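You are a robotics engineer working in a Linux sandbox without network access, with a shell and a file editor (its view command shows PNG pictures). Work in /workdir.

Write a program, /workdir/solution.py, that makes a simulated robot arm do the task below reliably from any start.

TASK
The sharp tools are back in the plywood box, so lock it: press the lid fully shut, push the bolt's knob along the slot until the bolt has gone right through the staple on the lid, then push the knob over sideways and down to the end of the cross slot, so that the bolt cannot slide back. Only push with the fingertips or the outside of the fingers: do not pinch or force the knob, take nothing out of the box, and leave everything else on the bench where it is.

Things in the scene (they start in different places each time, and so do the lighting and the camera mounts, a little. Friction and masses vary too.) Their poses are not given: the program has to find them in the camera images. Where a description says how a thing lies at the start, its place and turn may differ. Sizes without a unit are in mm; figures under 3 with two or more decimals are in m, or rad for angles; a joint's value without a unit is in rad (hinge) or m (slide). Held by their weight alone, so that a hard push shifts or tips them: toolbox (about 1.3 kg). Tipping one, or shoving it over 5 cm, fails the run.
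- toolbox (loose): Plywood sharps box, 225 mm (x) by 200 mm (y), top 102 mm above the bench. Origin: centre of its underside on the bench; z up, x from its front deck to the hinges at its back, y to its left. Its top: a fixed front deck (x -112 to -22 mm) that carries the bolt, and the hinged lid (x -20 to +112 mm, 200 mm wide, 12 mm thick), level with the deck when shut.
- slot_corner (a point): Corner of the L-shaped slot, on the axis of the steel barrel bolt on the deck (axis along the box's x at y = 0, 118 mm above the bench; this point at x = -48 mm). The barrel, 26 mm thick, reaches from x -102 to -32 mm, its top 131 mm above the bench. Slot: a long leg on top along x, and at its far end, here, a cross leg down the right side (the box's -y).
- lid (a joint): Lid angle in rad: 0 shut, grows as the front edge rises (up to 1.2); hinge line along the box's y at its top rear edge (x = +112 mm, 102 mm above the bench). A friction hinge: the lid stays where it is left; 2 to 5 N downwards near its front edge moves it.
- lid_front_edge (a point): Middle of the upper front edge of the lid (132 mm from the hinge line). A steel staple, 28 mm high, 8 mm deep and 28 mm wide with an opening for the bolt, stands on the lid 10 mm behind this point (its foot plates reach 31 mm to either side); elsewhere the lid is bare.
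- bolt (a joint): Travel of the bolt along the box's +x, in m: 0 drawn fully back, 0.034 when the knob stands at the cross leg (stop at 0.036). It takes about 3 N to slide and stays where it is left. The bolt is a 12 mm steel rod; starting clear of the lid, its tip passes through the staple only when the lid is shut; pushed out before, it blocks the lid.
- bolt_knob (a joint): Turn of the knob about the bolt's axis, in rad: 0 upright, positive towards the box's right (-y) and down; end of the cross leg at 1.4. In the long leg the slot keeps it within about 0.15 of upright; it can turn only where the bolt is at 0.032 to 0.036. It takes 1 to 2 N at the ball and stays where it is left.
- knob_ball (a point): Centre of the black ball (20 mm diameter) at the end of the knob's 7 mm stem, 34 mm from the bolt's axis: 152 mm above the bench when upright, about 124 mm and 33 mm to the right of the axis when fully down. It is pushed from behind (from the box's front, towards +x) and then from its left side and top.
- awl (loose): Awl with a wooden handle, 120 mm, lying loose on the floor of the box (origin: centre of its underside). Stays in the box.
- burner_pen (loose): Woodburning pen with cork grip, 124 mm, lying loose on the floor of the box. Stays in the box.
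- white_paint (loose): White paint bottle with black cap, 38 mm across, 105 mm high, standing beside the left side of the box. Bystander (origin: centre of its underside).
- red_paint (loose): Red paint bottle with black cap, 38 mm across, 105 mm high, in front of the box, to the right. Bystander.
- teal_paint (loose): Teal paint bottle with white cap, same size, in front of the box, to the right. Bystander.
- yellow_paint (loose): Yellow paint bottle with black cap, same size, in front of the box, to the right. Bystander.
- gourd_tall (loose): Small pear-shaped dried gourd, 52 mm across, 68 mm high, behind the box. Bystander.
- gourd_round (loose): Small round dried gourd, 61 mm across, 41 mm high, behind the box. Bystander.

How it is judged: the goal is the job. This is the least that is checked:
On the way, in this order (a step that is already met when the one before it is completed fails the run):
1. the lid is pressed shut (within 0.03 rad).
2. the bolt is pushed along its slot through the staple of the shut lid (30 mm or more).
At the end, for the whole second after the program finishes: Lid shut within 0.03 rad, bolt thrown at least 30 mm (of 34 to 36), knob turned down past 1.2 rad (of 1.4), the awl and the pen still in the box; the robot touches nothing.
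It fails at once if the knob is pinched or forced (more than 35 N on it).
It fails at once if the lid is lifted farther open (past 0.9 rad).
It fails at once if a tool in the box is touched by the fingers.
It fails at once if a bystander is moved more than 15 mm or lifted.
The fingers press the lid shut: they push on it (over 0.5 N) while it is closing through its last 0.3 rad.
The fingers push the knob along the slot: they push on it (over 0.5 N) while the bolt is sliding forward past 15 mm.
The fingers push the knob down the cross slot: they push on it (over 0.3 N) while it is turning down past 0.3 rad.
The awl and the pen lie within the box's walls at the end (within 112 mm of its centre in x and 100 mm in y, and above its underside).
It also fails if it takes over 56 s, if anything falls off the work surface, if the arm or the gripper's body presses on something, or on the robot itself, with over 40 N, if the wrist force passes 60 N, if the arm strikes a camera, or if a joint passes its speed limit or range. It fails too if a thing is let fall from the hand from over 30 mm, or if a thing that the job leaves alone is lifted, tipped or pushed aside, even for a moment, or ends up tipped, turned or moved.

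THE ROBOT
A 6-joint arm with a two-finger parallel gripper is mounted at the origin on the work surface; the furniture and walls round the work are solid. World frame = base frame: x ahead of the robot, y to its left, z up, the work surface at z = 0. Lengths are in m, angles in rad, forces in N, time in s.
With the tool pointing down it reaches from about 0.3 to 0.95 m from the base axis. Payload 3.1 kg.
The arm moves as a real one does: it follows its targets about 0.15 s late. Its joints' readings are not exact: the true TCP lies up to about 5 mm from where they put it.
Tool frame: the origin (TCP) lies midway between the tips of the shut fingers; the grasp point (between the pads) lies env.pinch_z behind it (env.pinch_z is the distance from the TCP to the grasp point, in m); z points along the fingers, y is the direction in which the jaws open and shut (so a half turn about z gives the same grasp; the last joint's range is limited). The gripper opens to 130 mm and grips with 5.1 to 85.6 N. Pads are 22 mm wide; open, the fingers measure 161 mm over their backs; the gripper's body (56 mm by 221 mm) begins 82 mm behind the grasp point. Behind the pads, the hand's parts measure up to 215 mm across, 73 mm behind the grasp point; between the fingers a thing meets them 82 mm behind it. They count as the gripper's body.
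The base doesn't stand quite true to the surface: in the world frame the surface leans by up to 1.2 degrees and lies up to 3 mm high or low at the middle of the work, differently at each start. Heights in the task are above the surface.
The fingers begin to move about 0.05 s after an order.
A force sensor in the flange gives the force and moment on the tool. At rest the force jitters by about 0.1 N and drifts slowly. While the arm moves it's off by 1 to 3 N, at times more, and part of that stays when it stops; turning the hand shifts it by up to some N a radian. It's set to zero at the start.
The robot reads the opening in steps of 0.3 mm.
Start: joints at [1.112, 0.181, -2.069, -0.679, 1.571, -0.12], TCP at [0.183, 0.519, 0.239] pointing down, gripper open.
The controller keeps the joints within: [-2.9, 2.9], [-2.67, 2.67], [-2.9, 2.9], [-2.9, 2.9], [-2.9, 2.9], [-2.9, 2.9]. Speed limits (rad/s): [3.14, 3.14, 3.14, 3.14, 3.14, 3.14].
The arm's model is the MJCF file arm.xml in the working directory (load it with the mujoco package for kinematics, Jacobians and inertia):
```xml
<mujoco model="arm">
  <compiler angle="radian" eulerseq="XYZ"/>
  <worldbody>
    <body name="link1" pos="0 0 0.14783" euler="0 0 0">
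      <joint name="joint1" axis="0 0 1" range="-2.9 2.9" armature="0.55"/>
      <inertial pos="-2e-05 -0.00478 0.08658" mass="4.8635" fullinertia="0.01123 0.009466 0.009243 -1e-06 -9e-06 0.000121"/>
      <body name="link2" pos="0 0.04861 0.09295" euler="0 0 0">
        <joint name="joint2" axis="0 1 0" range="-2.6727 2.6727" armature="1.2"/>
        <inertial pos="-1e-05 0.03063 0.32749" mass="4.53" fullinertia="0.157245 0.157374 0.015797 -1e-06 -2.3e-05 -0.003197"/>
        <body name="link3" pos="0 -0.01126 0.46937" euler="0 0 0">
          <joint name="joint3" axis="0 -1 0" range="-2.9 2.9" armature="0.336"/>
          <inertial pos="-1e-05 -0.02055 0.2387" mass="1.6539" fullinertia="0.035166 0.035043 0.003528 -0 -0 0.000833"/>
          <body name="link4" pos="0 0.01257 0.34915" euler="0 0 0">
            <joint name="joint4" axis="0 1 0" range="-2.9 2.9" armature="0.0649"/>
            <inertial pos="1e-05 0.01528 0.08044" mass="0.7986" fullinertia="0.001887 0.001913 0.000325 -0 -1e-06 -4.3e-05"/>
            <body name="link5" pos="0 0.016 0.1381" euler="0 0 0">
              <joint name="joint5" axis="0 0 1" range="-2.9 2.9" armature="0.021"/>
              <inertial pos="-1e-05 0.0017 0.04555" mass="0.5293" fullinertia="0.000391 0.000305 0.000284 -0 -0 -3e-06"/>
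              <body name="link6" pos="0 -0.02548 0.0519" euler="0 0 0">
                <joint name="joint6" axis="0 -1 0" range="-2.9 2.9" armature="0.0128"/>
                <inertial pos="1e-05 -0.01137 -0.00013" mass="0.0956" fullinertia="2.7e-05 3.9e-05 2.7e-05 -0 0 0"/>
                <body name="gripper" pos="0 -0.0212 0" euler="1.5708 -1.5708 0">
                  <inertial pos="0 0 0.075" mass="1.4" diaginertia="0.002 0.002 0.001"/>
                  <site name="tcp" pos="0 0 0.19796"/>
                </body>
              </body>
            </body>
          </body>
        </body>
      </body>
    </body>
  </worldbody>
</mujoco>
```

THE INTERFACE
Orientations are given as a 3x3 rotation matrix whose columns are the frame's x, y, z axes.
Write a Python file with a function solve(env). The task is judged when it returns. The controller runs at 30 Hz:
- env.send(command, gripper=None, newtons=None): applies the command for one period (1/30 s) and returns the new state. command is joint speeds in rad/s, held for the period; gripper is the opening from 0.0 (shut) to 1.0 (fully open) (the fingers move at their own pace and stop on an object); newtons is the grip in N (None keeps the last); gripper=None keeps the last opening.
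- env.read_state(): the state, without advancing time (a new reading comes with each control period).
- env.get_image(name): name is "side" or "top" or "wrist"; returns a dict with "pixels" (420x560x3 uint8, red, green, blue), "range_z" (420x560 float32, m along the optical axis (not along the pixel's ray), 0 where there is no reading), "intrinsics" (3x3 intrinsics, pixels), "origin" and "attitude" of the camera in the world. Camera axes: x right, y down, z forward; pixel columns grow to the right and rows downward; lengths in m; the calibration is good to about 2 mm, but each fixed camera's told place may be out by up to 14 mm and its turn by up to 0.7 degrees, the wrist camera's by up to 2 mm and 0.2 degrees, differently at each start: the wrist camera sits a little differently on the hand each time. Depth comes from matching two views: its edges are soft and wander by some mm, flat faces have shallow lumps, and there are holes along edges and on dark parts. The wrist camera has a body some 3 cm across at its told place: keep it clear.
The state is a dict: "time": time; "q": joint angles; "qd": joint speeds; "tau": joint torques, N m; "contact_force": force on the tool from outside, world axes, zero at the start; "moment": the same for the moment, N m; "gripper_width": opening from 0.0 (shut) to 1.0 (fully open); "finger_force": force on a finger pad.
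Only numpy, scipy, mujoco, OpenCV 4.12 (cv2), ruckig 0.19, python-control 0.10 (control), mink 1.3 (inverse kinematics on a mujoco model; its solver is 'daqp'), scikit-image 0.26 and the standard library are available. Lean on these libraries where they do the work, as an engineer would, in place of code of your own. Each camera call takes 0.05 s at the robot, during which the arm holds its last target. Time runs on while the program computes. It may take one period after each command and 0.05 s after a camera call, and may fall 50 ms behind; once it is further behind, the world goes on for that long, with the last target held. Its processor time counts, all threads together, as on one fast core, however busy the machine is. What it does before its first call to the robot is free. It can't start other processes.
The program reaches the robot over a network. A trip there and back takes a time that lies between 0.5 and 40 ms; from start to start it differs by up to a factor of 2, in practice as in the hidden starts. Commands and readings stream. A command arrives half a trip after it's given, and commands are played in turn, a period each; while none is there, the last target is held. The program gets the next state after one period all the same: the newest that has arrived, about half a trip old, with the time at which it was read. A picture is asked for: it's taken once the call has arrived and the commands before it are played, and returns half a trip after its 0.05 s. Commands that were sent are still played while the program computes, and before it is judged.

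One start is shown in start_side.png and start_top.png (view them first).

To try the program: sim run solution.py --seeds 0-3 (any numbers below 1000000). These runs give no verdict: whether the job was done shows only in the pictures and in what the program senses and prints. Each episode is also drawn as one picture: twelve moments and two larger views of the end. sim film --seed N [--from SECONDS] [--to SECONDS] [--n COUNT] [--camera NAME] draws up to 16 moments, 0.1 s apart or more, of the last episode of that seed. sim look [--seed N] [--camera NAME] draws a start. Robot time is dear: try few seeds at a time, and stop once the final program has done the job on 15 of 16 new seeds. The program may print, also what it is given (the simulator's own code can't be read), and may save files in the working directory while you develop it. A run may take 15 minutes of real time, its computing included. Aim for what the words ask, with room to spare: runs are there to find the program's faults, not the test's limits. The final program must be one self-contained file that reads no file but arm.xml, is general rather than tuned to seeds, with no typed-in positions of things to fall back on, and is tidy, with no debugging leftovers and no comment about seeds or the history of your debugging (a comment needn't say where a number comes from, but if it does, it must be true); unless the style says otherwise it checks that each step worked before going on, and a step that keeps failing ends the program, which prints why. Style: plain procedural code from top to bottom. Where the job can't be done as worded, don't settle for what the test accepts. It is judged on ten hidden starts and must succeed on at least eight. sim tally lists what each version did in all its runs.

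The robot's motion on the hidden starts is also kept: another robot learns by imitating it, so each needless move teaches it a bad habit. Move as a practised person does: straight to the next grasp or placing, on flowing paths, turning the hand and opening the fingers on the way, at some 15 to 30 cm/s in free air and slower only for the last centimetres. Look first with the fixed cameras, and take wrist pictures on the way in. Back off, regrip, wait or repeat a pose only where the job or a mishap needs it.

View /workdir/start_side.png

View /workdir/start_top.png

```bash
cd /workdir; ls -la; cat arm.xml; sim --help; sim run --help; sim look --help; sim film --help; nproc
```

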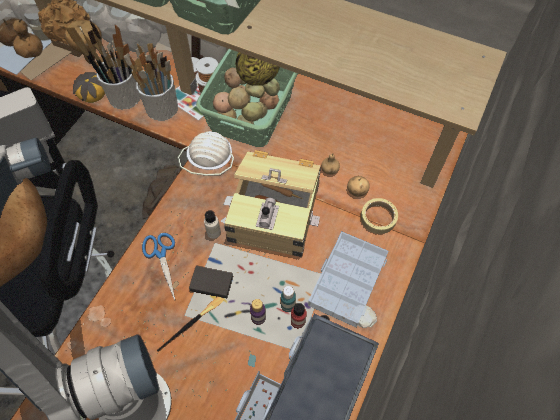

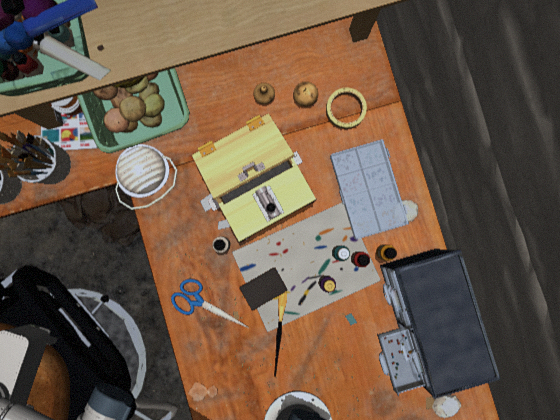

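```text
total 840
drwxr-xr-x  3 agent agent   4096 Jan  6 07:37 .
drwxr-xr-x 23 root  root    4096 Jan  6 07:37 ..
-rw-r--r--  1 agent agent   2080 Jan  1  1970 arm.xml
drwxr-xr-x  2 agent agent   4096 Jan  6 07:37 pics
-rw-r--r--  1 agent agent 398137 Jan  1  1970 start_side.png
-rw-r--r--  1 agent agent 438682 Jan  1  1970 start_top.png
<mujoco model="arm">
  <compiler angle="radian" eulerseq="XYZ"/>
  <worldbody>
    <body name="link1" pos="0 0 0.14783" euler="0 0 0">
      <joint name="joint1" axis="0 0 1" range="-2.9 2.9" armature="0.55"/>
      <inertial pos="-2e-05 -0.00478 0.08658" mass="4.8635" fullinertia="0.01123 0.009466 0.009243 -1e-06 -9e-06 0.000121"/>
      <body name="link2" pos="0 0.04861 0.09295" euler="0 0 0">
        <joint name="joint2" axis="0 1 0" range="-2.6727 2.6727" armature="1.2"/>
        <inertial pos="-1e-05 0.03063 0.32749" mass="4.53" fullinertia="0.157245 0.157374 0.015797 -1e-06 -2.3e-05 -0.003197"/>
        <body name="link3" pos="0 -0.01126 0.46937" euler="0 0 0">
          <joint name="joint3" axis="0 -1 0" range="-2.9 2.9" armature="0.336"/>
          <inertial pos="-1e-05 -0.02055 0.2387" mass="1.6539" fullinertia="0.035166 0.035043 0.003528 -0 -0 0.000833"/>
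          <body name="link4" pos="0 0.01257 0.34915" euler="0 0 0">
            <joint name="joint4" axis="0 1 0" range="-2.9 2.9" armature="0.0649"/>
            <inertial pos="1e-05 0.01528 0.08044" mass="0.7986" fullinertia="0.001887 0.001913 0.000325 -0 -1e-06 -4.3e-05"/>
            <body name="link5" pos="0 0.016 0.1381" euler="0 0 0">
              <joint name="joint5" axis="0 0 1" range="-2.9 2.9" armature="0.021"/>
              <inertial pos="-1e-05 0.0017 0.04555" mass="0.5293" fullinertia="0.000391 0.000305 0.000284 -0 -0 -3e-06"/>
              <body name="link6" pos="0 -0.02548 0.0519" euler="0 0 0">
                <joint name="joint6" axis="0 -1 0" range="-2.9 2.9" armature="0.0128"/>
                <inertial pos="1e-05 -0.01137 -0.00013" mass="0.0956" fullinertia="2.7e-05 3.9e-05 2.7e-05 -0 0 0"/>
                <body name="gripper" pos="0 -0.0212 0" euler="1.5708 -1.5708 0">
                  <inertial pos="0 0 0.075" mass="1.4" diaginertia="0.002 0.002 0.001"/>
                  <site name="tcp" pos="0 0 0.19796"/>
                </body>
              </body>
            </body>
          </body>
        </body>
      </body>
    </body>
  </worldbody>
</mujoco>usage: sim [-h] {run,look,film,tally} ...

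positional arguments:
  {run,look,film,tally}

options:
  -h, --help            show this help message and exit
usage: sim run [-h] [--seeds SEEDS] [--film] program

positional arguments:
  program

options:
  -h, --help     show this help message and exit
  --seeds SEEDS
  --film
usage: sim look [-h] [--seed SEED] [--camera CAMERA]

options:
  -h, --help       show this help message and exit
  --seed SEED
  --camera CAMERA
usage: sim film [-h] [--seed SEED] [--from START] [--to STOP] [--n N]
                [--camera CAMERA]

options:
  -h, --help       show this help message and exit
  --seed SEED
  --from START
  --to STOP
  --n N
  --camera CAMERA
4
```

```bash
cd /workdir; mkdir -p dev; cat > cap.py <<'E'
import numpy as np, pickle, time, os
def solve(env):
    s=env.read_state(); print(s, env.pinch_z, [a for a in dir(env) if not a.startswith('_')])
    d={n:env.get_image(n) for n in ('side','top','wrist')}
    d['s']=s
    k=0
    while os.path.exists(f'dev/cap{k}.pkl'): k+=1
    pickle.dump(d,open(f'dev/cap{k}.pkl','wb'))
    print(k)
    for n in ('side','top','wrist'): print(n,d[n]['intrinsics'],d[n]['origin'],d[n]['attitude'])
E
sim run cap.py --seeds 0-5; ls pics dev; sim look --seed 1 --camera wrist
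```

```text
seed 0: ran (1.5 s)
  peaks (forces smoothed over 0.04 s; joint_speed as a share of its limit): {'wrist_N': 0.32, 'joint_speed': 0.0}
  printed:
    {'time': 0.0, 'q': array([ 1.11337553,  0.18486411, -2.07347031, -0.67682574,  1.57330694,
           -0.12008479]), 'qd': array([ 4.29996255e-04,  2.05444768e-03, -3.72470787e-03,  1.86930757e-03,
           -8.18634159e-04, -4.71631972e-05]), 'tau': array([-6.39608314e-02, -2.22745489e+01,  1.44879341e+01, -4.34067159e+00,
            8.49141352e-02,  1.53096198e-03]), 'contact_force': array([0., 0., 0.]), 'moment': array([-8.84099709e-05, -1.24395654e-03,  7.52482245e-04]), 'finger_force': 0.0, 'gripper_width': 0.9992636907501151} 0.0115 ['PlanningError', 'get_image', 'pinch_z', 'read_state', 'send']
    0
    side [[539.42264866   0.         280.38979648]
     [  0.         539.42264866 215.60863768]
     [  0.           0.           1.        ]] [ 0.04908924 -0.3865139   1.2798375 ] [[ 0.62861015 -0.69226344  0.35442998]
     [-0.77720782 -0.54262262  0.3186043 ]
     [-0.02823638 -0.47574365 -0.87913064]]
    top [[606.59601291   0.         276.52989785]
     [  0.         606.59601291 197.9311013 ]
     [  0.           0.           1.        ]] [0.44858927 0.04421844 1.44731082] [[-0.00301045 -0.99740294  0.07196055]
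     [-0.99994431  0.00373041  0.00987271]
     [-0.01011551 -0.07192682 -0.99735862]]
    wrist [[453.63146336   0.         280.73020606]
     [  0.         453.63146336 204.41076907]
     [  0.           0.           1.        ]] [0.22146206 0.58091195 0.41149004] [[ 0.94395427 -0.31857768 -0.08636319]
     [-0.33006189 -0.91347292 -0.23796296]
     [-0.00308074  0.25313135 -0.96742701]]
seed 1: ran (1.52 s)
  peaks (forces smoothed over 0.04 s; joint_speed as a share of its limit): {'wrist_N': 0.02, 'joint_speed': 0.0}
  printed:
    {'time': 0.0, 'q': array([ 1.11185971,  0.18080937, -2.06938819, -0.67678039,  1.57361255,
           -0.12003914]), 'qd': array([-0.00013367,  0.00029833, -0.0004308 ,  0.00043194,  0.00113574,
            0.00095654]), 'tau': array([ -2.24160954, -26.35881762,  18.55962479,  -4.46722992,
             0.05289778,  -0.08595185]), 'contact_force': array([0., 0., 0.]), 'moment': array([0.01441816, 0.00961155, 0.00543292]), 'finger_force': 0.0, 'gripper_width': 0.9992636907501151} 0.0115 ['PlanningError', 'get_image', 'pinch_z', 'read_state', 'send']
    1
    side [[539.42264866   0.         280.38979648]
     [  0.         539.42264866 215.60863768]
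     [  0.           0.           1.        ]] [ 0.08815319 -0.36664604  1.31365143] [[ 0.63703636 -0.69910607  0.32470814]
     [-0.77068355 -0.56933087  0.28619786]
     [-0.0152163  -0.43256567 -0.90147402]]
    top [[606.59601291   0.         276.52989785]
     [  0.         606.59601291 197.9311013 ]
     [  0.           0.           1.        ]] [0.46171943 0.05422903 1.43483892] [[-0.01899042 -0.99931033  0.03190961]
     [-0.99981802  0.01892277 -0.00242053]
     [ 0.00181504 -0.03194977 -0.99948783]]
    wrist [[453.63146336   0.         280.73020606]
     [  0.         453.63146336 204.41076907]
     [  0.           0.           1.        ]] [0.22254828 0.58100418 0.41613276] [[ 0.94344184 -0.32083354 -0.08356636]
     [-0.33152928 -0.91479177 -0.23074737]
     [-0.00241433  0.24540142 -0.96941854]]
seed 2: ran (1.5 s)
  peaks (forces smoothed over 0.04 s; joint_speed as a share of its limit): {'wrist_N': 0.02, 'joint_speed': 0.0}
  printed:
    {'time': 0.0, 'q': array([ 1.11188678,  0.18080945, -2.06938502, -0.67669576,  1.57252873,
           -0.12008091]), 'qd': array([-0.00044815, -0.00059041,  0.001243  ,  0.00056517,  0.00016849,
           -0.00082682]), 'tau': array([-1.25684619e-01, -2.69404805e+01,  1.83112312e+01, -4.43303965e+00,
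           -2.13938425e-03, -2.75928108e-03]), 'contact_force': array([0., 0., 0.]), 'moment': array([-0.00022134,  0.00209464,  0.00157956]), 'finger_force': 0.0, 'gripper_width': 0.9992636907501151} 0.0115 ['PlanningError', 'get_image', 'pinch_z', 'read_state', 'send']
    3
    side [[539.42264866   0.         280.38979648]
     [  0.         539.42264866 215.60863768]
     [  0.           0.           1.        ]] [ 0.06917317 -0.38622187  1.29430983] [[ 0.65808355 -0.65912683  0.36397509]
     [-0.75272027 -0.56410602  0.33940624]
     [-0.01839122 -0.49732909 -0.86736702]]
    top [[606.59601291   0.         276.52989785]
     [  0.         606.59601291 197.9311013 ]
     [  0.           0.           1.        ]] [0.42607949 0.02089658 1.47036752] [[-0.03060366 -0.99654964  0.07715066]
     [-0.99930975  0.03213176  0.01864346]
     [-0.02105812 -0.07652685 -0.99684512]]
    wrist [[453.63146336   0.         280.73020606]
     [  0.         453.63146336 204.41076907]
     [  0.           0.           1.        ]] [0.22258606 0.58097386 0.41612023] [[ 0.94347037 -0.32098839 -0.08264453]
     [-0.33145413 -0.91468112 -0.23129334]
     [-0.00135092  0.24561128 -0.96936746]]
seed 3: ran (1.49 s)
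  peaks (forces smoothed over 0.04 s; joint_speed as a share of its limit): {'wrist_N': 0.04, 'joint_speed': 0.0}
  printed:
    {'time': 0.0, 'q': array([ 1.11038921,  0.18080662, -2.07345939, -0.67680668,  1.56809081,
           -0.12014069]), 'qd': array([-4.28689479e-04,  4.02569428e-04, -3.41161650e-04,  7.41956597e-04,
            3.62484252e-05, -6.63946470e-04]), 'tau': array([ 3.92799458e-01, -2.68926422e+01,  1.44985721e+01, -4.35890778e+00,
            1.67041498e-01, -5.73455367e-04]), 'contact_force': array([0., 0., 0.]), 'moment': array([-0.01135062,  0.00177782,  0.00865286]), 'finger_force': 0.0, 'gripper_width': 0.9992636907501151} 0.0115 ['PlanningError', 'get_image', 'pinch_z', 'read_state', 'send']
    2
    side [[539.42264866   0.         280.38979648]
     [  0.         539.42264866 215.60863768]
     [  0.           0.           1.        ]] [ 0.02240786 -0.37453682  1.28587871] [[ 0.67531354 -0.63059372  0.382496  ]
     [-0.73682606 -0.59951159  0.31252712]
     [ 0.03223314 -0.49288682 -0.86949618]]
    top [[606.59601291   0.         276.52989785]
     [  0.         606.59601291 197.9311013 ]
     [  0.           0.           1.        ]] [0.41653555 0.03295815 1.46034683] [[-0.01216098 -0.9970457   0.07584188]
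     [-0.99991496  0.01248306  0.00377405]
     [-0.00470964 -0.07578953 -0.99711271]]
    wrist [[453.63146336   0.         280.73020606]
     [  0.         453.63146336 204.41076907]
     [  0.           0.           1.        ]] [0.22319405 0.57945951 0.41398383] [[ 0.94299751 -0.32283246 -0.08083871]
     [-0.3327898  -0.91284651 -0.23656329]
     [ 0.00257698  0.24998089 -0.96824734]]
seed 4: ran (1.49 s)
  peaks (forces smoothed over 0.04 s; joint_speed as a share of its limit): {'wrist_N': 0.03, 'joint_speed': 0.0}
  printed:
    {'time': 0.0, 'q': array([ 1.11185931,  0.1808077 , -2.07346935, -0.67680232,  1.57354359,
           -0.12007231]), 'qd': array([-2.57118032e-04,  2.02059620e-05, -4.67733482e-04, -9.51550602e-04,
           -5.98510357e-04,  2.66539903e-04]), 'tau': array([-2.11260953e+00, -2.63221167e+01,  1.47069315e+01, -4.39578879e+00,
            8.95788648e-02, -2.09343401e-03]), 'contact_force': array([0., 0., 0.]), 'moment': array([ 0.00201351, -0.00376594,  0.01762274]), 'finger_force': 0.0, 'gripper_width': 0.9992636907501151} 0.0115 ['PlanningError', 'get_image', 'pinch_z', 'read_state', 'send']
    5
    side [[539.42264866   0.         280.38979648]
     [  0.         539.42264866 215.60863768]
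     [  0.           0.           1.        ]] [ 0.07051865 -0.36493761  1.31653768] [[ 0.64254342 -0.68139446  0.35048472]
     [-0.7662476  -0.57043095  0.29575859]
     [-0.00160093 -0.45859581 -0.88864353]]
    top [[606.59601291   0.         276.52989785]
     [  0.         606.59601291 197.9311013 ]
     [  0.           0.           1.        ]] [0.45857676 0.05474281 1.4306423 ] [[-0.03806178 -0.99729957  0.06280819]
     [-0.99923516  0.03742102 -0.01134732]
     [ 0.00896633 -0.06319205 -0.99796111]]
    wrist [[453.63146336   0.         280.73020606]
     [  0.         453.63146336 204.41076907]
     [  0.           0.           1.        ]] [0.22202629 0.57994057 0.41393247] [[ 0.94344747 -0.32037071 -0.08526126]
     [-0.33150988 -0.91388365 -0.23434564]
     [-0.00284139  0.24935775 -0.96840727]]
seed 5: ran (1.5 s)
  peaks (forces smoothed over 0.04 s; joint_speed as a share of its limit): {'wrist_N': 0.02, 'joint_speed': 0.0}
  printed:
    {'time': 0.0, 'q': array([ 1.11187472,  0.18080591, -2.07346398, -0.67688434,  1.5733136 ,
           -0.12008333]), 'qd': array([ 0.00014516,  0.00092707, -0.00043165, -0.00110157,  0.00029136,
            0.0002225 ]), 'tau': array([-1.94195542e+00, -2.69390352e+01,  1.44944892e+01, -4.36828328e+00,
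           -1.32049773e-02,  1.77153285e-03]), 'contact_force': array([0., 0., 0.]), 'moment': array([-0.01695996, -0.005965  , -0.00144692]), 'finger_force': 0.0, 'gripper_width': 0.9992636907501151} 0.0115 ['PlanningError', 'get_image', 'pinch_z', 'read_state', 'send']
    4
    side [[539.42264866   0.         280.38979648]
     [  0.         539.42264866 215.60863768]
     [  0.           0.           1.        ]] [ 0.07348448 -0.40126501  1.2880287 ] [[ 0.68584234 -0.64504894  0.33694532]
     [-0.72729901 -0.59122643  0.34855052]
     [-0.02562116 -0.4841107  -0.87463157]]
    top [[606.59601291   0.         276.52989785]
     [  0.         606.59601291 197.9311013 ]
     [  0.           0.           1.        ]] [0.41927425 0.02336944 1.4581965 ] [[-0.02524497 -0.99632234  0.08188098]
     [-0.9995712   0.02637291  0.01272307]
     [-0.01483572 -0.08152467 -0.9965609 ]]
    wrist [[453.63146336   0.         280.73020606]
     [  0.         453.63146336 204.41076907]
     [  0.           0.           1.        ]] [0.22203827 0.57993807 0.41395874] [[ 0.94345286 -0.32041858 -0.08502138]
     [-0.3314965  -0.91388145 -0.23437314]
     [-0.00260195  0.2493043  -0.9684217 ]]
6 run
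dev:
cap0.pkl
cap1.pkl
cap2.pkl
cap3.pkl
cap4.pkl
cap5.pkl

pics:
picture: /workdir/pics/look_1.png
```

```bash
cd /workdir; cat > dev/v.py <<'E'
import numpy as np,pickle,cv2
def cloud(im):
    K=im['intrinsics'];z=im['range_z'];v,u=np.mgrid[:z.shape[0],:z.shape[1]]
    p=np.stack([(u-K[0,2])/K[0,0]*z,(v-K[1,2])/K[1,1]*z,z],-1)
    return p@im['attitude'].T+im['origin']
if __name__=='__main__':
  rows=[]
  for k in range(6):
    d=pickle.load(open(f'dev/cap{k}.pkl','rb'));r=[]
    for n in ('top','side'):
        im=d[n];P=cloud(im)
        h=cv2.applyColorMap(np.clip((P[...,2]+.02)/.24*255,0,255).astype(np.uint8),cv2.COLORMAP_TURBO);h[im['range_z']==0]=0
        sl=np.s_[70:300,150:380]
        r+=[cv2.resize(x[sl],None,fx=2,fy=2,interpolation=cv2.INTER_NEAREST) for x in (im['pixels'][...,::-1],h)]
    rows.append(np.hstack(r))
  cv2.imwrite('dev/a.png',np.vstack(rows[:3]));cv2.imwrite('dev/b.png',np.vstack(rows[3:]))
E
python3 dev/v.py
```

View /workdir/dev/a.png

View /workdir/dev/b.png

View /workdir/pics/look_1.png

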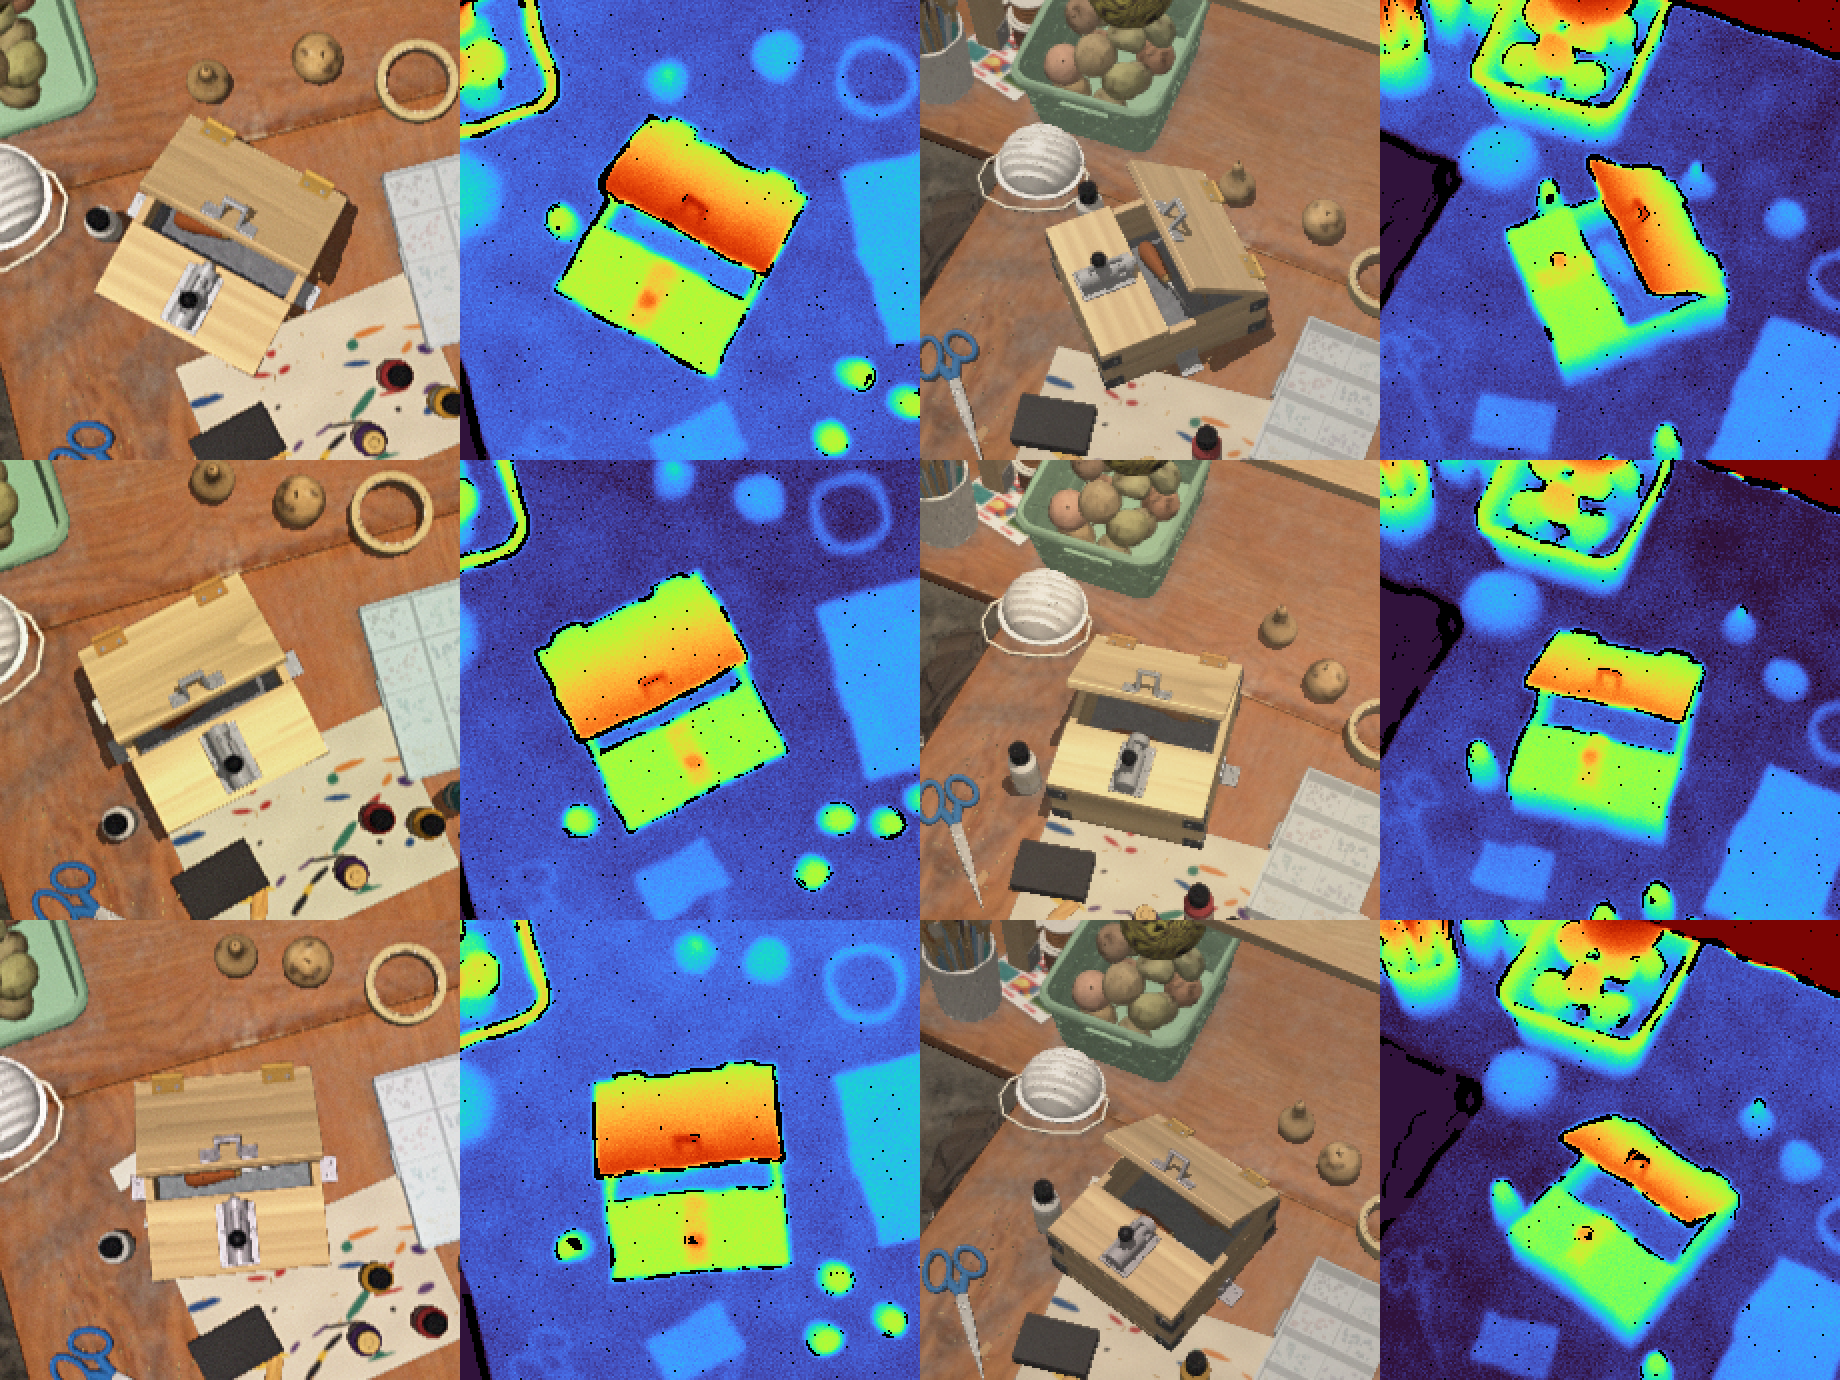

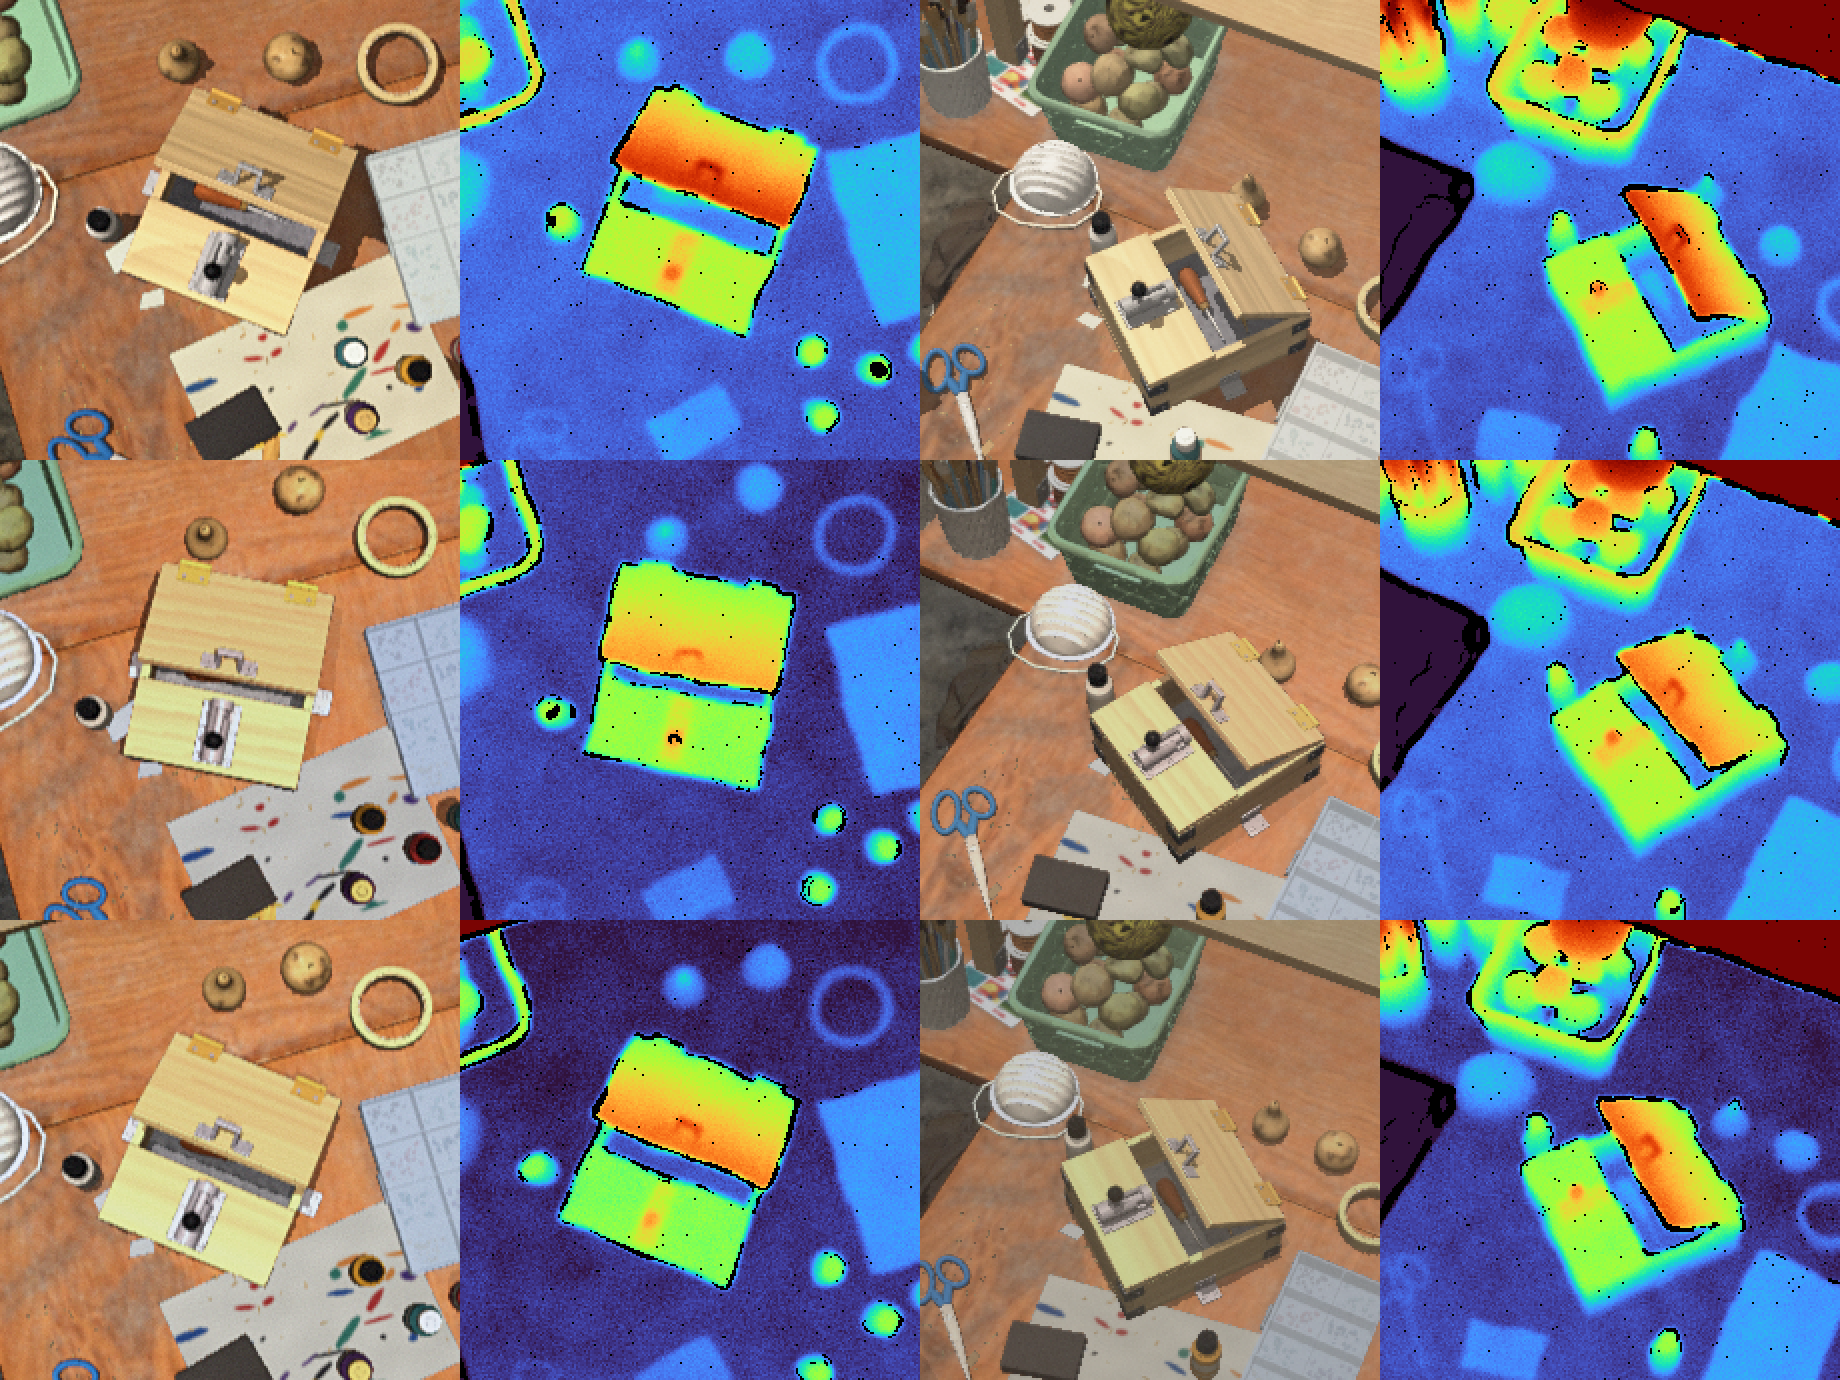

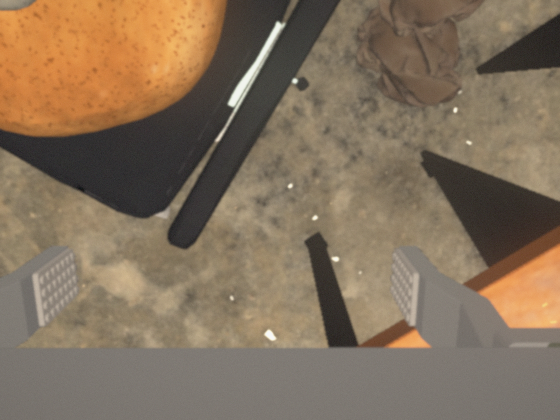

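```bash
cd /workdir; cat > dev/m.py <<'E'
import sys;sys.path.insert(0,'dev')
from v import *
import mujoco
np.set_printoptions(precision=4,suppress=True)
m=mujoco.MjModel.from_xml_path('arm.xml');D=mujoco.MjData(m)
for k in range(6):
    d=pickle.load(open(f'dev/cap{k}.pkl','rb'))
    D.qpos[:]=d['s']['q'];mujoco.mj_forward(m,D)
    p=D.site_xpos[0];R=D.site_xmat[0].reshape(3,3)
    print(p,R.T@(d['wrist']['origin']-p));
print(R, R.T@d['wrist']['attitude'])
H=np.full((700,700),-1.)
for n in ('top','side'):
    P=cloud(d[n])[d[n]['range_z']>0]
    i=((1.2-P[:,0])/.002).astype(int);j=((.8-P[:,1])/.002).astype(int)
    ok=(i>=0)&(i<700)&(j>=0)&(j<700)
    np.maximum.at(H,(i[ok],j[ok]),P[ok,2])
H=cv2.dilate(H,np.ones((2,2)))
h=cv2.applyColorMap(np.clip((H+.02)/.6*255,0,255).astype(np.uint8),cv2.COLORMAP_TURBO);h[H==-1]=0
for x in np.arange(0,1.2,.2): cv2.putText(h,f'{x:.1f}',(0,int((1.2-x)/.002)),0,.4,(255,255,255))
for y in np.arange(-.4,.8,.2): cv2.putText(h,f'{y:.1f}',(int((.8-y)/.002),690),0,.4,(255,255,255))
w=d['wrist'];P=(cloud(w)-p)@R
z=cv2.applyColorMap(np.clip((w['range_z'])/.3*255,0,255).astype(np.uint8),cv2.COLORMAP_TURBO)
cv2.imwrite('dev/a.png',np.hstack([h,np.vstack([z,np.zeros((280,560,3),np.uint8)])]))
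Q=P[(w['range_z']>0)&(w['range_z']<.25)&(P[...,1]>0)]
for z0 in np.arange(0.005,-.06,-.005):
    s=Q[(Q[:,2]<z0)&(Q[:,2]>z0-.005)]
    if len(s):print(round(z0,3),len(s),np.percentile(s[:,:2],[2,98],axis=0).T.ravel())
E
python3 dev/m.py
```

View /workdir/dev/a.png

```text
[0.1803 0.517  0.2339] [ 0.0721  0.017  -0.1784]
[0.1819 0.5185 0.238 ] [ 0.0721  0.017  -0.1784]
[0.183  0.5159 0.2361] [ 0.0721  0.017  -0.1783]
[0.1821 0.5183 0.238 ] [ 0.0721  0.017  -0.1784]
[0.1811 0.5167 0.2361] [ 0.0721  0.017  -0.1783]
[0.1811 0.5168 0.2361] [ 0.0721  0.017  -0.1783]
[[ 0.3324  0.9431 -0.0054]
 [ 0.9431 -0.3324 -0.0048]
 [-0.0063 -0.0035 -1.    ]] [[ 0.001  -0.97   -0.2433]
 [ 1.      0.0008  0.0009]
 [-0.0007 -0.2433  0.97  ]]
0.005 42 [-0.0265  0.0107  0.0652  0.09  ]
0.0 123 [-0.017   0.0121  0.0639  0.0908]
-0.005 253 [-0.0125  0.0122  0.0639  0.0788]
-0.01 279 [-0.0113  0.0122  0.0638  0.0763]
-0.015 322 [-0.0088  0.0124  0.0637  0.0848]
-0.02 340 [-0.012   0.0125  0.0639  0.0792]
-0.025 727 [-0.009   0.0123  0.0641  0.0734]
-0.03 398 [-0.0094  0.012   0.0664  0.0848]
-0.035 698 [-0.0083  0.0121  0.0667  0.0775]
-0.04 753 [-0.0061  0.0122  0.0681  0.0792]
-0.045 689 [-0.0031  0.0122  0.0697  0.0802]
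-0.05 494 [-0.0012  0.0122  0.0709  0.0811]
-0.055 388 [0.0019 0.0122 0.0677 0.082 ]
```

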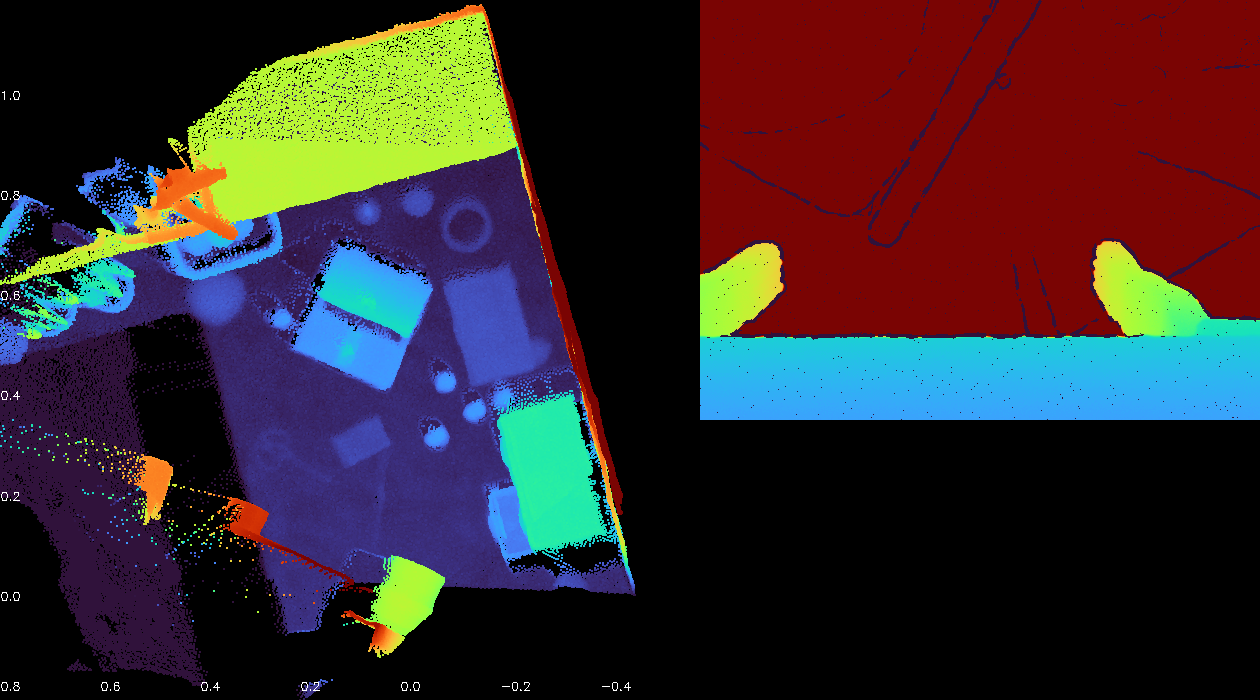

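```bash
cd /workdir; cat > dev/base.py <<'E'
import cv2
import mujoco
import numpy as np
from scipy.interpolate import CubicSpline
from scipy.spatial.transform import Rotation

cv2.setNumThreads(1)
DT = 1 / 30
TOP = 0.102
MODEL = mujoco.MjModel.from_xml_path("arm.xml")
DATA = mujoco.MjData(MODEL)

def tcp_pose(q):
    DATA.qpos[:] = q
    mujoco.mj_kinematics(MODEL, DATA)
    return DATA.site_xpos[0].copy(), DATA.site_xmat[0].reshape(3, 3).copy()

def joints_for(position, attitude, q):
    jac = np.zeros((6, 6))
    for _ in range(3):
        p, r = tcp_pose(q)
        mujoco.mj_comPos(MODEL, DATA)
        mujoco.mj_jacSite(MODEL, DATA, jac[:3], jac[3:], 0)
        error = np.r_[position - p, Rotation.from_matrix(attitude @ r.T).as_rotvec()]
        q = q + np.linalg.solve(jac, error)
    return q

def cloud(image, step=1):
    k, z = image["intrinsics"], image["range_z"][::step, ::step]
    v, u = np.indices(z.shape) * step
    rays = np.stack([(u - k[0, 2]) / k[0, 0], (v - k[1, 2]) / k[1, 1], np.ones(z.shape)], -1)
    return (rays * np.where(z > 0, z, np.nan)[..., None]) @ image["attitude"].T + image["origin"]

def fit_plane(points, tolerances, plane=None):
    a = np.c_[points[:, :2], np.ones(len(points))]
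    if plane is None:
        plane = np.linalg.lstsq(a, points[:, 2], rcond=None)[0]
    for t in tolerances:
        near = np.abs(a @ plane - points[:, 2]) < t
        plane = np.linalg.lstsq(a[near], points[near, 2], rcond=None)[0]
    return plane

def frame(plane, xy, yaw):
    z = np.array([-plane[0], -plane[1], 1.0]); z /= np.linalg.norm(z)
    y = np.cross(z, [np.cos(yaw), np.sin(yaw), 0]); y /= np.linalg.norm(y)
    return np.r_[xy, plane @ np.r_[xy, 1]], np.c_[np.cross(y, z), y, z]

def find_box(image):
    pts = cloud(image)
    some = pts[::4, ::4].reshape(-1, 3)
    bench = fit_plane(some[np.abs(some[:, 2]) < 0.04], (0.02, 0.01, 0.005, 0.004), np.zeros(3))
    h = pts[..., 2] - pts[..., :2] @ bench[:2] - bench[2]
    raised = ((h > 0.085) & (h < 0.24)).astype(np.uint8)
    raised = cv2.morphologyEx(raised, cv2.MORPH_CLOSE, np.ones((3, 3)))
    level = (np.abs(h - TOP) < 0.009).astype(np.uint8)
    level = cv2.morphologyEx(level, cv2.MORPH_CLOSE, np.ones((3, 3)))
    level = cv2.morphologyEx(level, cv2.MORPH_OPEN, np.ones((7, 7)))
    n, labels, stats, _ = cv2.connectedComponentsWithStats(level)
    best=None
    for i in range(1, n):
        p = pts[(labels == i) & np.isfinite(h)]
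        c, size, ang = cv2.minAreaRect(p[:, :2].astype(np.float32))
        miss = abs(max(size) - 0.2) + abs(min(size) - 0.09)
        if miss > 0.05: continue
        yaw0 = np.radians(ang) + (np.pi / 2 if size[0] > size[1] else 0)
        for yaw in (yaw0, yaw0 + np.pi):
            o, r = frame(bench, np.array(c) + 0.067 * np.array([np.cos(yaw), np.sin(yaw)]), yaw)
            b = ((pts - o) @ r).reshape(-1, 3)
            lid = b[(b[:, 0] > 0.03) & (b[:, 0] < 0.095) & (np.abs(b[:, 1]) < 0.085) & (b[:, 2] > 0.09)]
            if best is None or len(lid) > best[0]:
                best = len(lid), o, r, -np.arctan(fit_plane(lid, (0.01, 0.005))[0]) if len(lid)>100 else 0, size
    return best
E
cat > dev/t.py <<'E'
import sys;sys.path.insert(0,'dev')
from base import *
import pickle,time
np.set_printoptions(precision=4,suppress=True)
for k in range(6):
    d=pickle.load(open(f'dev/cap{k}.pkl','rb'))
    for n in ('top','side'):
        t=time.time();b=find_box(d[n]);print(k,n,b and (b[0],b[1],np.arctan2(b[2][1,0],b[2][0,0]),b[2][:,2],b[3],b[4]),time.time()-t)
E
python3 dev/t.py
```

```text
0 top None 0.01247715950012207
0 side None 0.008709192276000977
1 top None 0.008977174758911133
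1 side (955, array([ 0.5318,  0.0795, -0.007 ]), np.float64(0.43334541864897025), array([0.021 , 0.0006, 0.9998]), np.float64(0.5016265622291589), (0.0918118804693222, 0.1980435848236084)) 0.01436161994934082
2 top None 0.01115560531616211
2 side None 0.009165525436401367
3 top None 0.008578777313232422
3 side None 0.008192777633666992
4 top None 0.00834345817565918
4 side None 0.009274482727050781
5 top None 0.008306264877319336
5 side None 0.00911855697631836
```

```bash
cd /workdir; cat > dev/t.py <<'E'
import sys;sys.path.insert(0,'dev')
from base import *
import pickle,time
np.set_printoptions(precision=4,suppress=True)
rows=[]
for k in range(6):
    d=pickle.load(open(f'dev/cap{k}.pkl','rb'))
    pts=cloud(d['top']);some = pts[::4, ::4].reshape(-1, 3)
    bench = fit_plane(some[np.abs(some[:, 2]) < 0.04], (0.02, 0.01, 0.005, 0.004))
    h = pts[..., 2] - pts[..., :2] @ bench[:2] - bench[2]
    print(bench,np.histogram(h[150:260,190:330],np.arange(.08,.12,.004))[0])
    rows.append(cv2.applyColorMap(np.clip((np.nan_to_num(h)+.02)/.14*255,0,255).astype(np.uint8),cv2.COLORMAP_TURBO))
cv2.imwrite('dev/a.png',np.vstack([np.hstack(rows[:3]),np.hstack(rows[3:])]))
E
python3 dev/t.py
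```

View /workdir/dev/a.png

```text
[-0.0032  0.0125  0.0057] [ 104   97  101  203  769 1331  575  182  176]
[-0.0196  0.0086  0.0068] [  85   94  112  248  927 1244  569  232  235]
[ 0.0165 -0.0018 -0.0032] [  68   82  109  198  753 1133  592  228  205]
[0.0062 0.0194 0.001 ] [  97  121  112  170  560 1075  802  194   85]
[-0.0015  0.0182 -0.0071] [  74   74   97  215  693 1126  612  161   77]
[-0.0157 -0.0008 -0.0021] [  74   87   90  245  909 1210  514  184  143]
```

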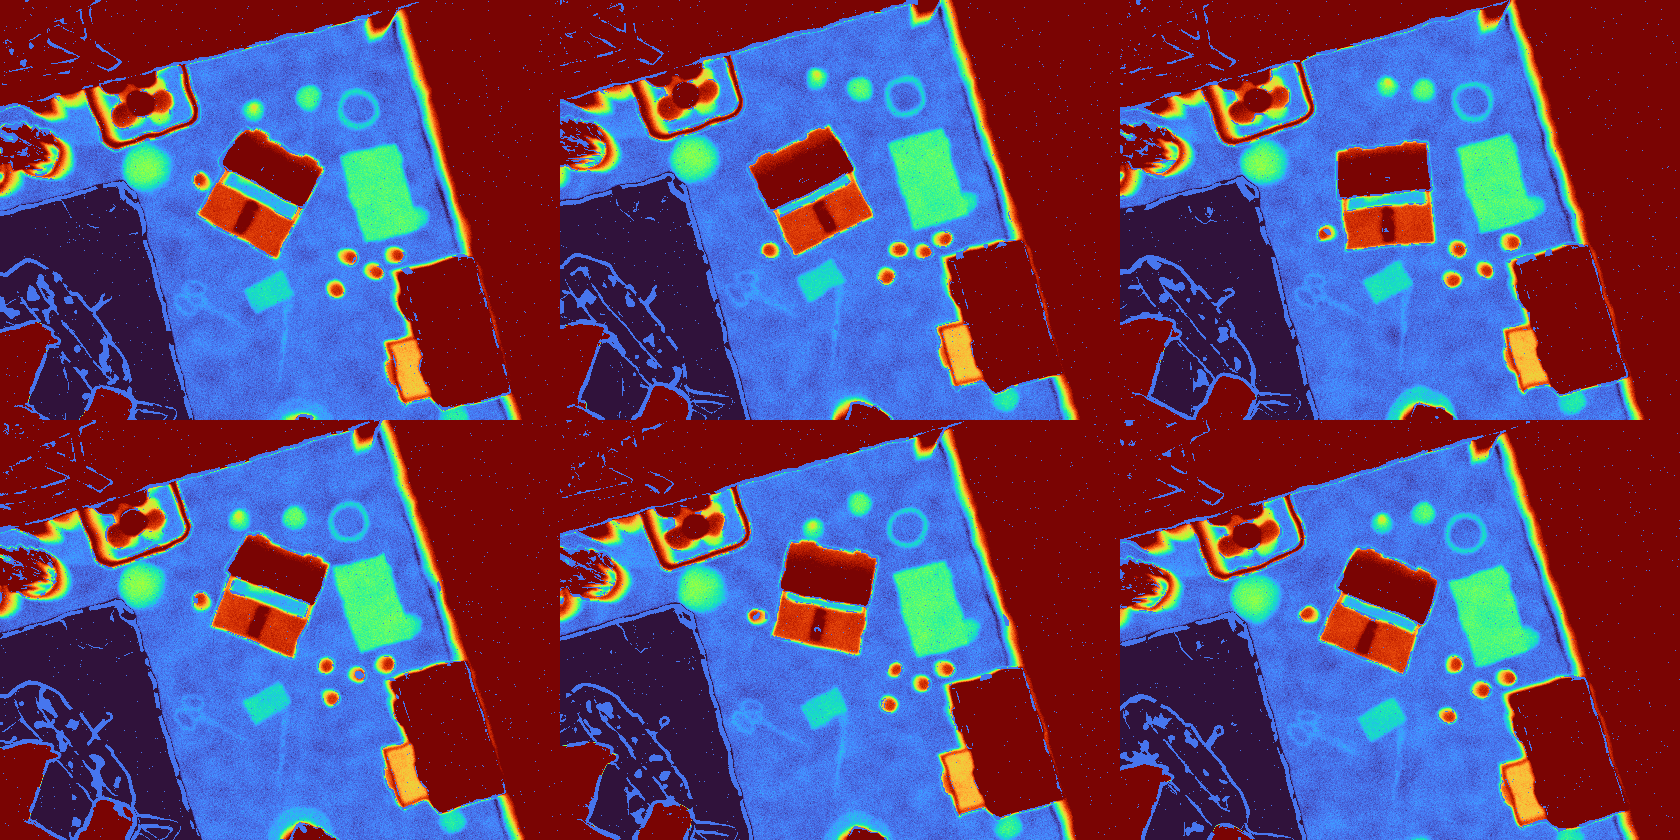

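```bash
cd /workdir; python3 - <<'E'
s=open('dev/base.py').read()
s=s[:s.index('def find_box')]+'''
def find_box(image):
    pts = cloud(image).reshape(-1, 3)
    bench = fit_plane(pts[np.abs(pts[:, 2]) < 0.04][::16], (0.02, 0.01, 0.005, 0.004))
    cell, size, low = 0.005, 200, np.array([0.0, -0.5])
    pts = pts[np.all((pts[:, :2] > low) & (pts[:, :2] < low + cell * size), axis=1)]
    h = pts[:, 2] - pts[:, :2] @ bench[:2] - bench[2]
    i, j = ((pts[:, :2] - low) / cell).astype(int).T
    maps = np.zeros((size, size, 3), np.float32)
    for k, kind in enumerate((np.abs(h - TOP) < 0.009, (h > 0.111) & (h < 0.23), h > 0.07)):
        maps[i[kind], j[kind], k] = 1
    grid = (np.indices((71, 71)) - 35) * cell
    best = (-np.inf,)
    for yaw in np.radians(np.arange(-180, 180, 4)):
        x = grid[0] * np.cos(yaw) + grid[1] * np.sin(yaw)
        y = np.abs(grid[1] * np.cos(yaw) - grid[0] * np.sin(yaw))
        deck = (x > -0.112) & (x < -0.022) & (y < 0.1) & (y > 0.015)
        lid = (x > 0.02) & (x < 0.08) & (y < 0.1)
        rim = (np.abs(x) < 0.132) & (y < 0.12) & ((np.abs(x) > 0.112) | (y > 0.1))
        template = np.dstack([deck, lid, -1.0 * rim]).astype(np.float32) / (deck.sum() + lid.sum())
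        _, score, _, (j, i) = cv2.minMaxLoc(cv2.matchTemplate(maps, template.astype(np.float32), cv2.TM_CCORR))
        if score > best[0]:
            best = score, low + (np.array([i, j]) + 35.5) * cell, yaw
    o, r = frame(bench, *best[1:])
    b = (pts - o) @ r
    lid = b[(b[:, 0] > 0.03) & (b[:, 0] < 0.095) & (np.abs(b[:, 1]) < 0.085) & (b[:, 2] > 0.09)]
    return best[0], o, r, -np.arctan(fit_plane(lid, (0.01, 0.005))[0])
'''
open('dev/base.py','w').write(s)
E
cat > dev/t.py <<'E'
import sys;sys.path.insert(0,'dev')
from base import *
import pickle,time
np.set_printoptions(precision=4,suppress=True)
for k in range(6):
    d=pickle.load(open(f'dev/cap{k}.pkl','rb'))
    for n in ('top','side'):
        t=time.time();b=find_box(d[n]);print(k,n,b[0],b[1],np.arctan2(b[2][1,0],b[2][0,0]),b[2][:,2],b[3],time.time()-t)
E
python3 dev/t.py
cat dev/base.py > cap.py; cat >> cap.py <<'E'
import pickle,os
def solve(env):
    s=env.read_state(); q=s['q'].copy(); log=[]; ims=[]
    top=env.get_image('top')
    _,o,r,a=find_box(top)
    down=r@np.diag([1,-1,-1.])
    p0,R0=tcp_pose(q)
    def go(p,T,hold=8):
        nonlocal q
        p0,R0=tcp_pose(q); w=Rotation.from_matrix(down@R0.T).as_rotvec(); n=int(T*30)
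        for i in range(1,n+1+hold):
            u=min(i/n,1);u=u**3*(10-15*u+6*u*u)
            qn=joints_for(p0+(o+r@p-p0)*u,Rotation.from_rotvec(w*u).as_matrix()@R0,q)
            s=env.send((qn-q)/DT,gripper=0.,newtons=20);q=qn;log.append((q,s))
        ims.append((env.get_image('wrist'),env.read_state(),len(log)))
    go([-.06,.07,.27],2.5,0)
    go([-.06,.07,.27],.3)
    go([-.115,0,.18],1.2)
    side=env.get_image('side')
    go([-.08,0,.18],1.5)
    go([-.08,0,.25],1.5)
    pickle.dump(dict(top=top,side=side,o=o,r=r,a=a,log=log,ims=ims),open(f'dev/w{int(o[0]*1e4)}.pkl','wb'))
E
sim run cap.py --seeds 0-1; ls dev pics
```

```text
0 top 0.8545287847518921 [0.5625 0.0925 0.005 ] -0.48861907712644514 [ 0.003  -0.0117  0.9999] 0.7158523488048 0.2864339351654053
0 side 0.766697108745575 [ 0.5425  0.0975 -0.0055] -0.4884774788459219 [ 0.0105 -0.019   0.9998] 0.6794267588883505 0.2763235569000244
1 top 0.8545287847518921 [ 0.5225  0.1075 -0.0026] 0.41909747789311513 [ 0.0193 -0.0081  0.9998] 0.5552282893183162 0.2871217727661133
1 side 0.7996340394020081 [ 0.5325  0.0825 -0.0072] 0.41904372115237676 [0.0212 0.0002 0.9998] 0.499299682290423 0.2800414562225342
2 top 0.8670943975448608 [0.5275 0.0625 0.0053] 0.06986250042389908 [-0.0162  0.0019  0.9999] 0.600897418905275 0.2815086841583252
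2 side 0.7721393704414368 [ 0.5325  0.0725 -0.0104] 4.4569575843076164e-05 [-0.0233  0.0019  0.9997] 0.6520395845552495 0.2817387580871582
3 top 0.8490393161773682 [0.5875 0.0625 0.0059] -0.4188277807488497 [-0.0063 -0.0201  0.9998] 0.6801215155603317 0.281890869140625
3 side 0.7694419026374817 [0.5875 0.0725 0.0029] -0.41890241674367545 [-0.0108 -0.022   0.9997] 0.694491639267007 0.28538036346435547
4 top 0.8604224324226379 [ 0.5825  0.0675 -0.0066] -0.209350239441696 [ 0.0013 -0.0183  0.9998] 0.4709043956456603 0.283797025680542
4 side 0.7603305578231812 [0.5775 0.0725 0.0059] -0.20937028821312717 [-0.0021 -0.0239  0.9997] 0.4591760124032601 0.27661585807800293
5 top 0.8746569156646729 [ 0.5625  0.0775 -0.0112] -0.41898230912111123 [0.0155 0.0014 0.9999] 0.6117603749169201 0.2804441452026367
5 side 0.7913997769355774 [ 0.5675  0.0725 -0.0065] -0.41894735790691817 [ 0.0177 -0.0036  0.9998] 0.5773353166141281 0.2774057388305664
seed 0: ran (10.17 s, 0.33 s of it while the program computed)
  peaks (forces smoothed over 0.04 s; joint_speed as a share of its limit): {'wrist_N': 1.18, 'joint_speed': 0.23}
seed 1: ran (10.22 s, 0.33 s of it while the program computed)
  peaks (forces smoothed over 0.04 s; joint_speed as a share of its limit): {'wrist_N': 1.24, 'joint_speed': 0.24}
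seed 0 drawn, picture: /workdir/pics/film_8_0.png
seed 1 drawn, picture: /workdir/pics/film_8_1.png
2 run
dev:
a.png
b.png
base.py
cap0.pkl
cap1.pkl
cap2.pkl
cap3.pkl
cap4.pkl
cap5.pkl
m.py
t.py
v.py
w5225.pkl
w5625.pkl

pics:
film_8_0.png
film_8_1.png
look_1.png
```

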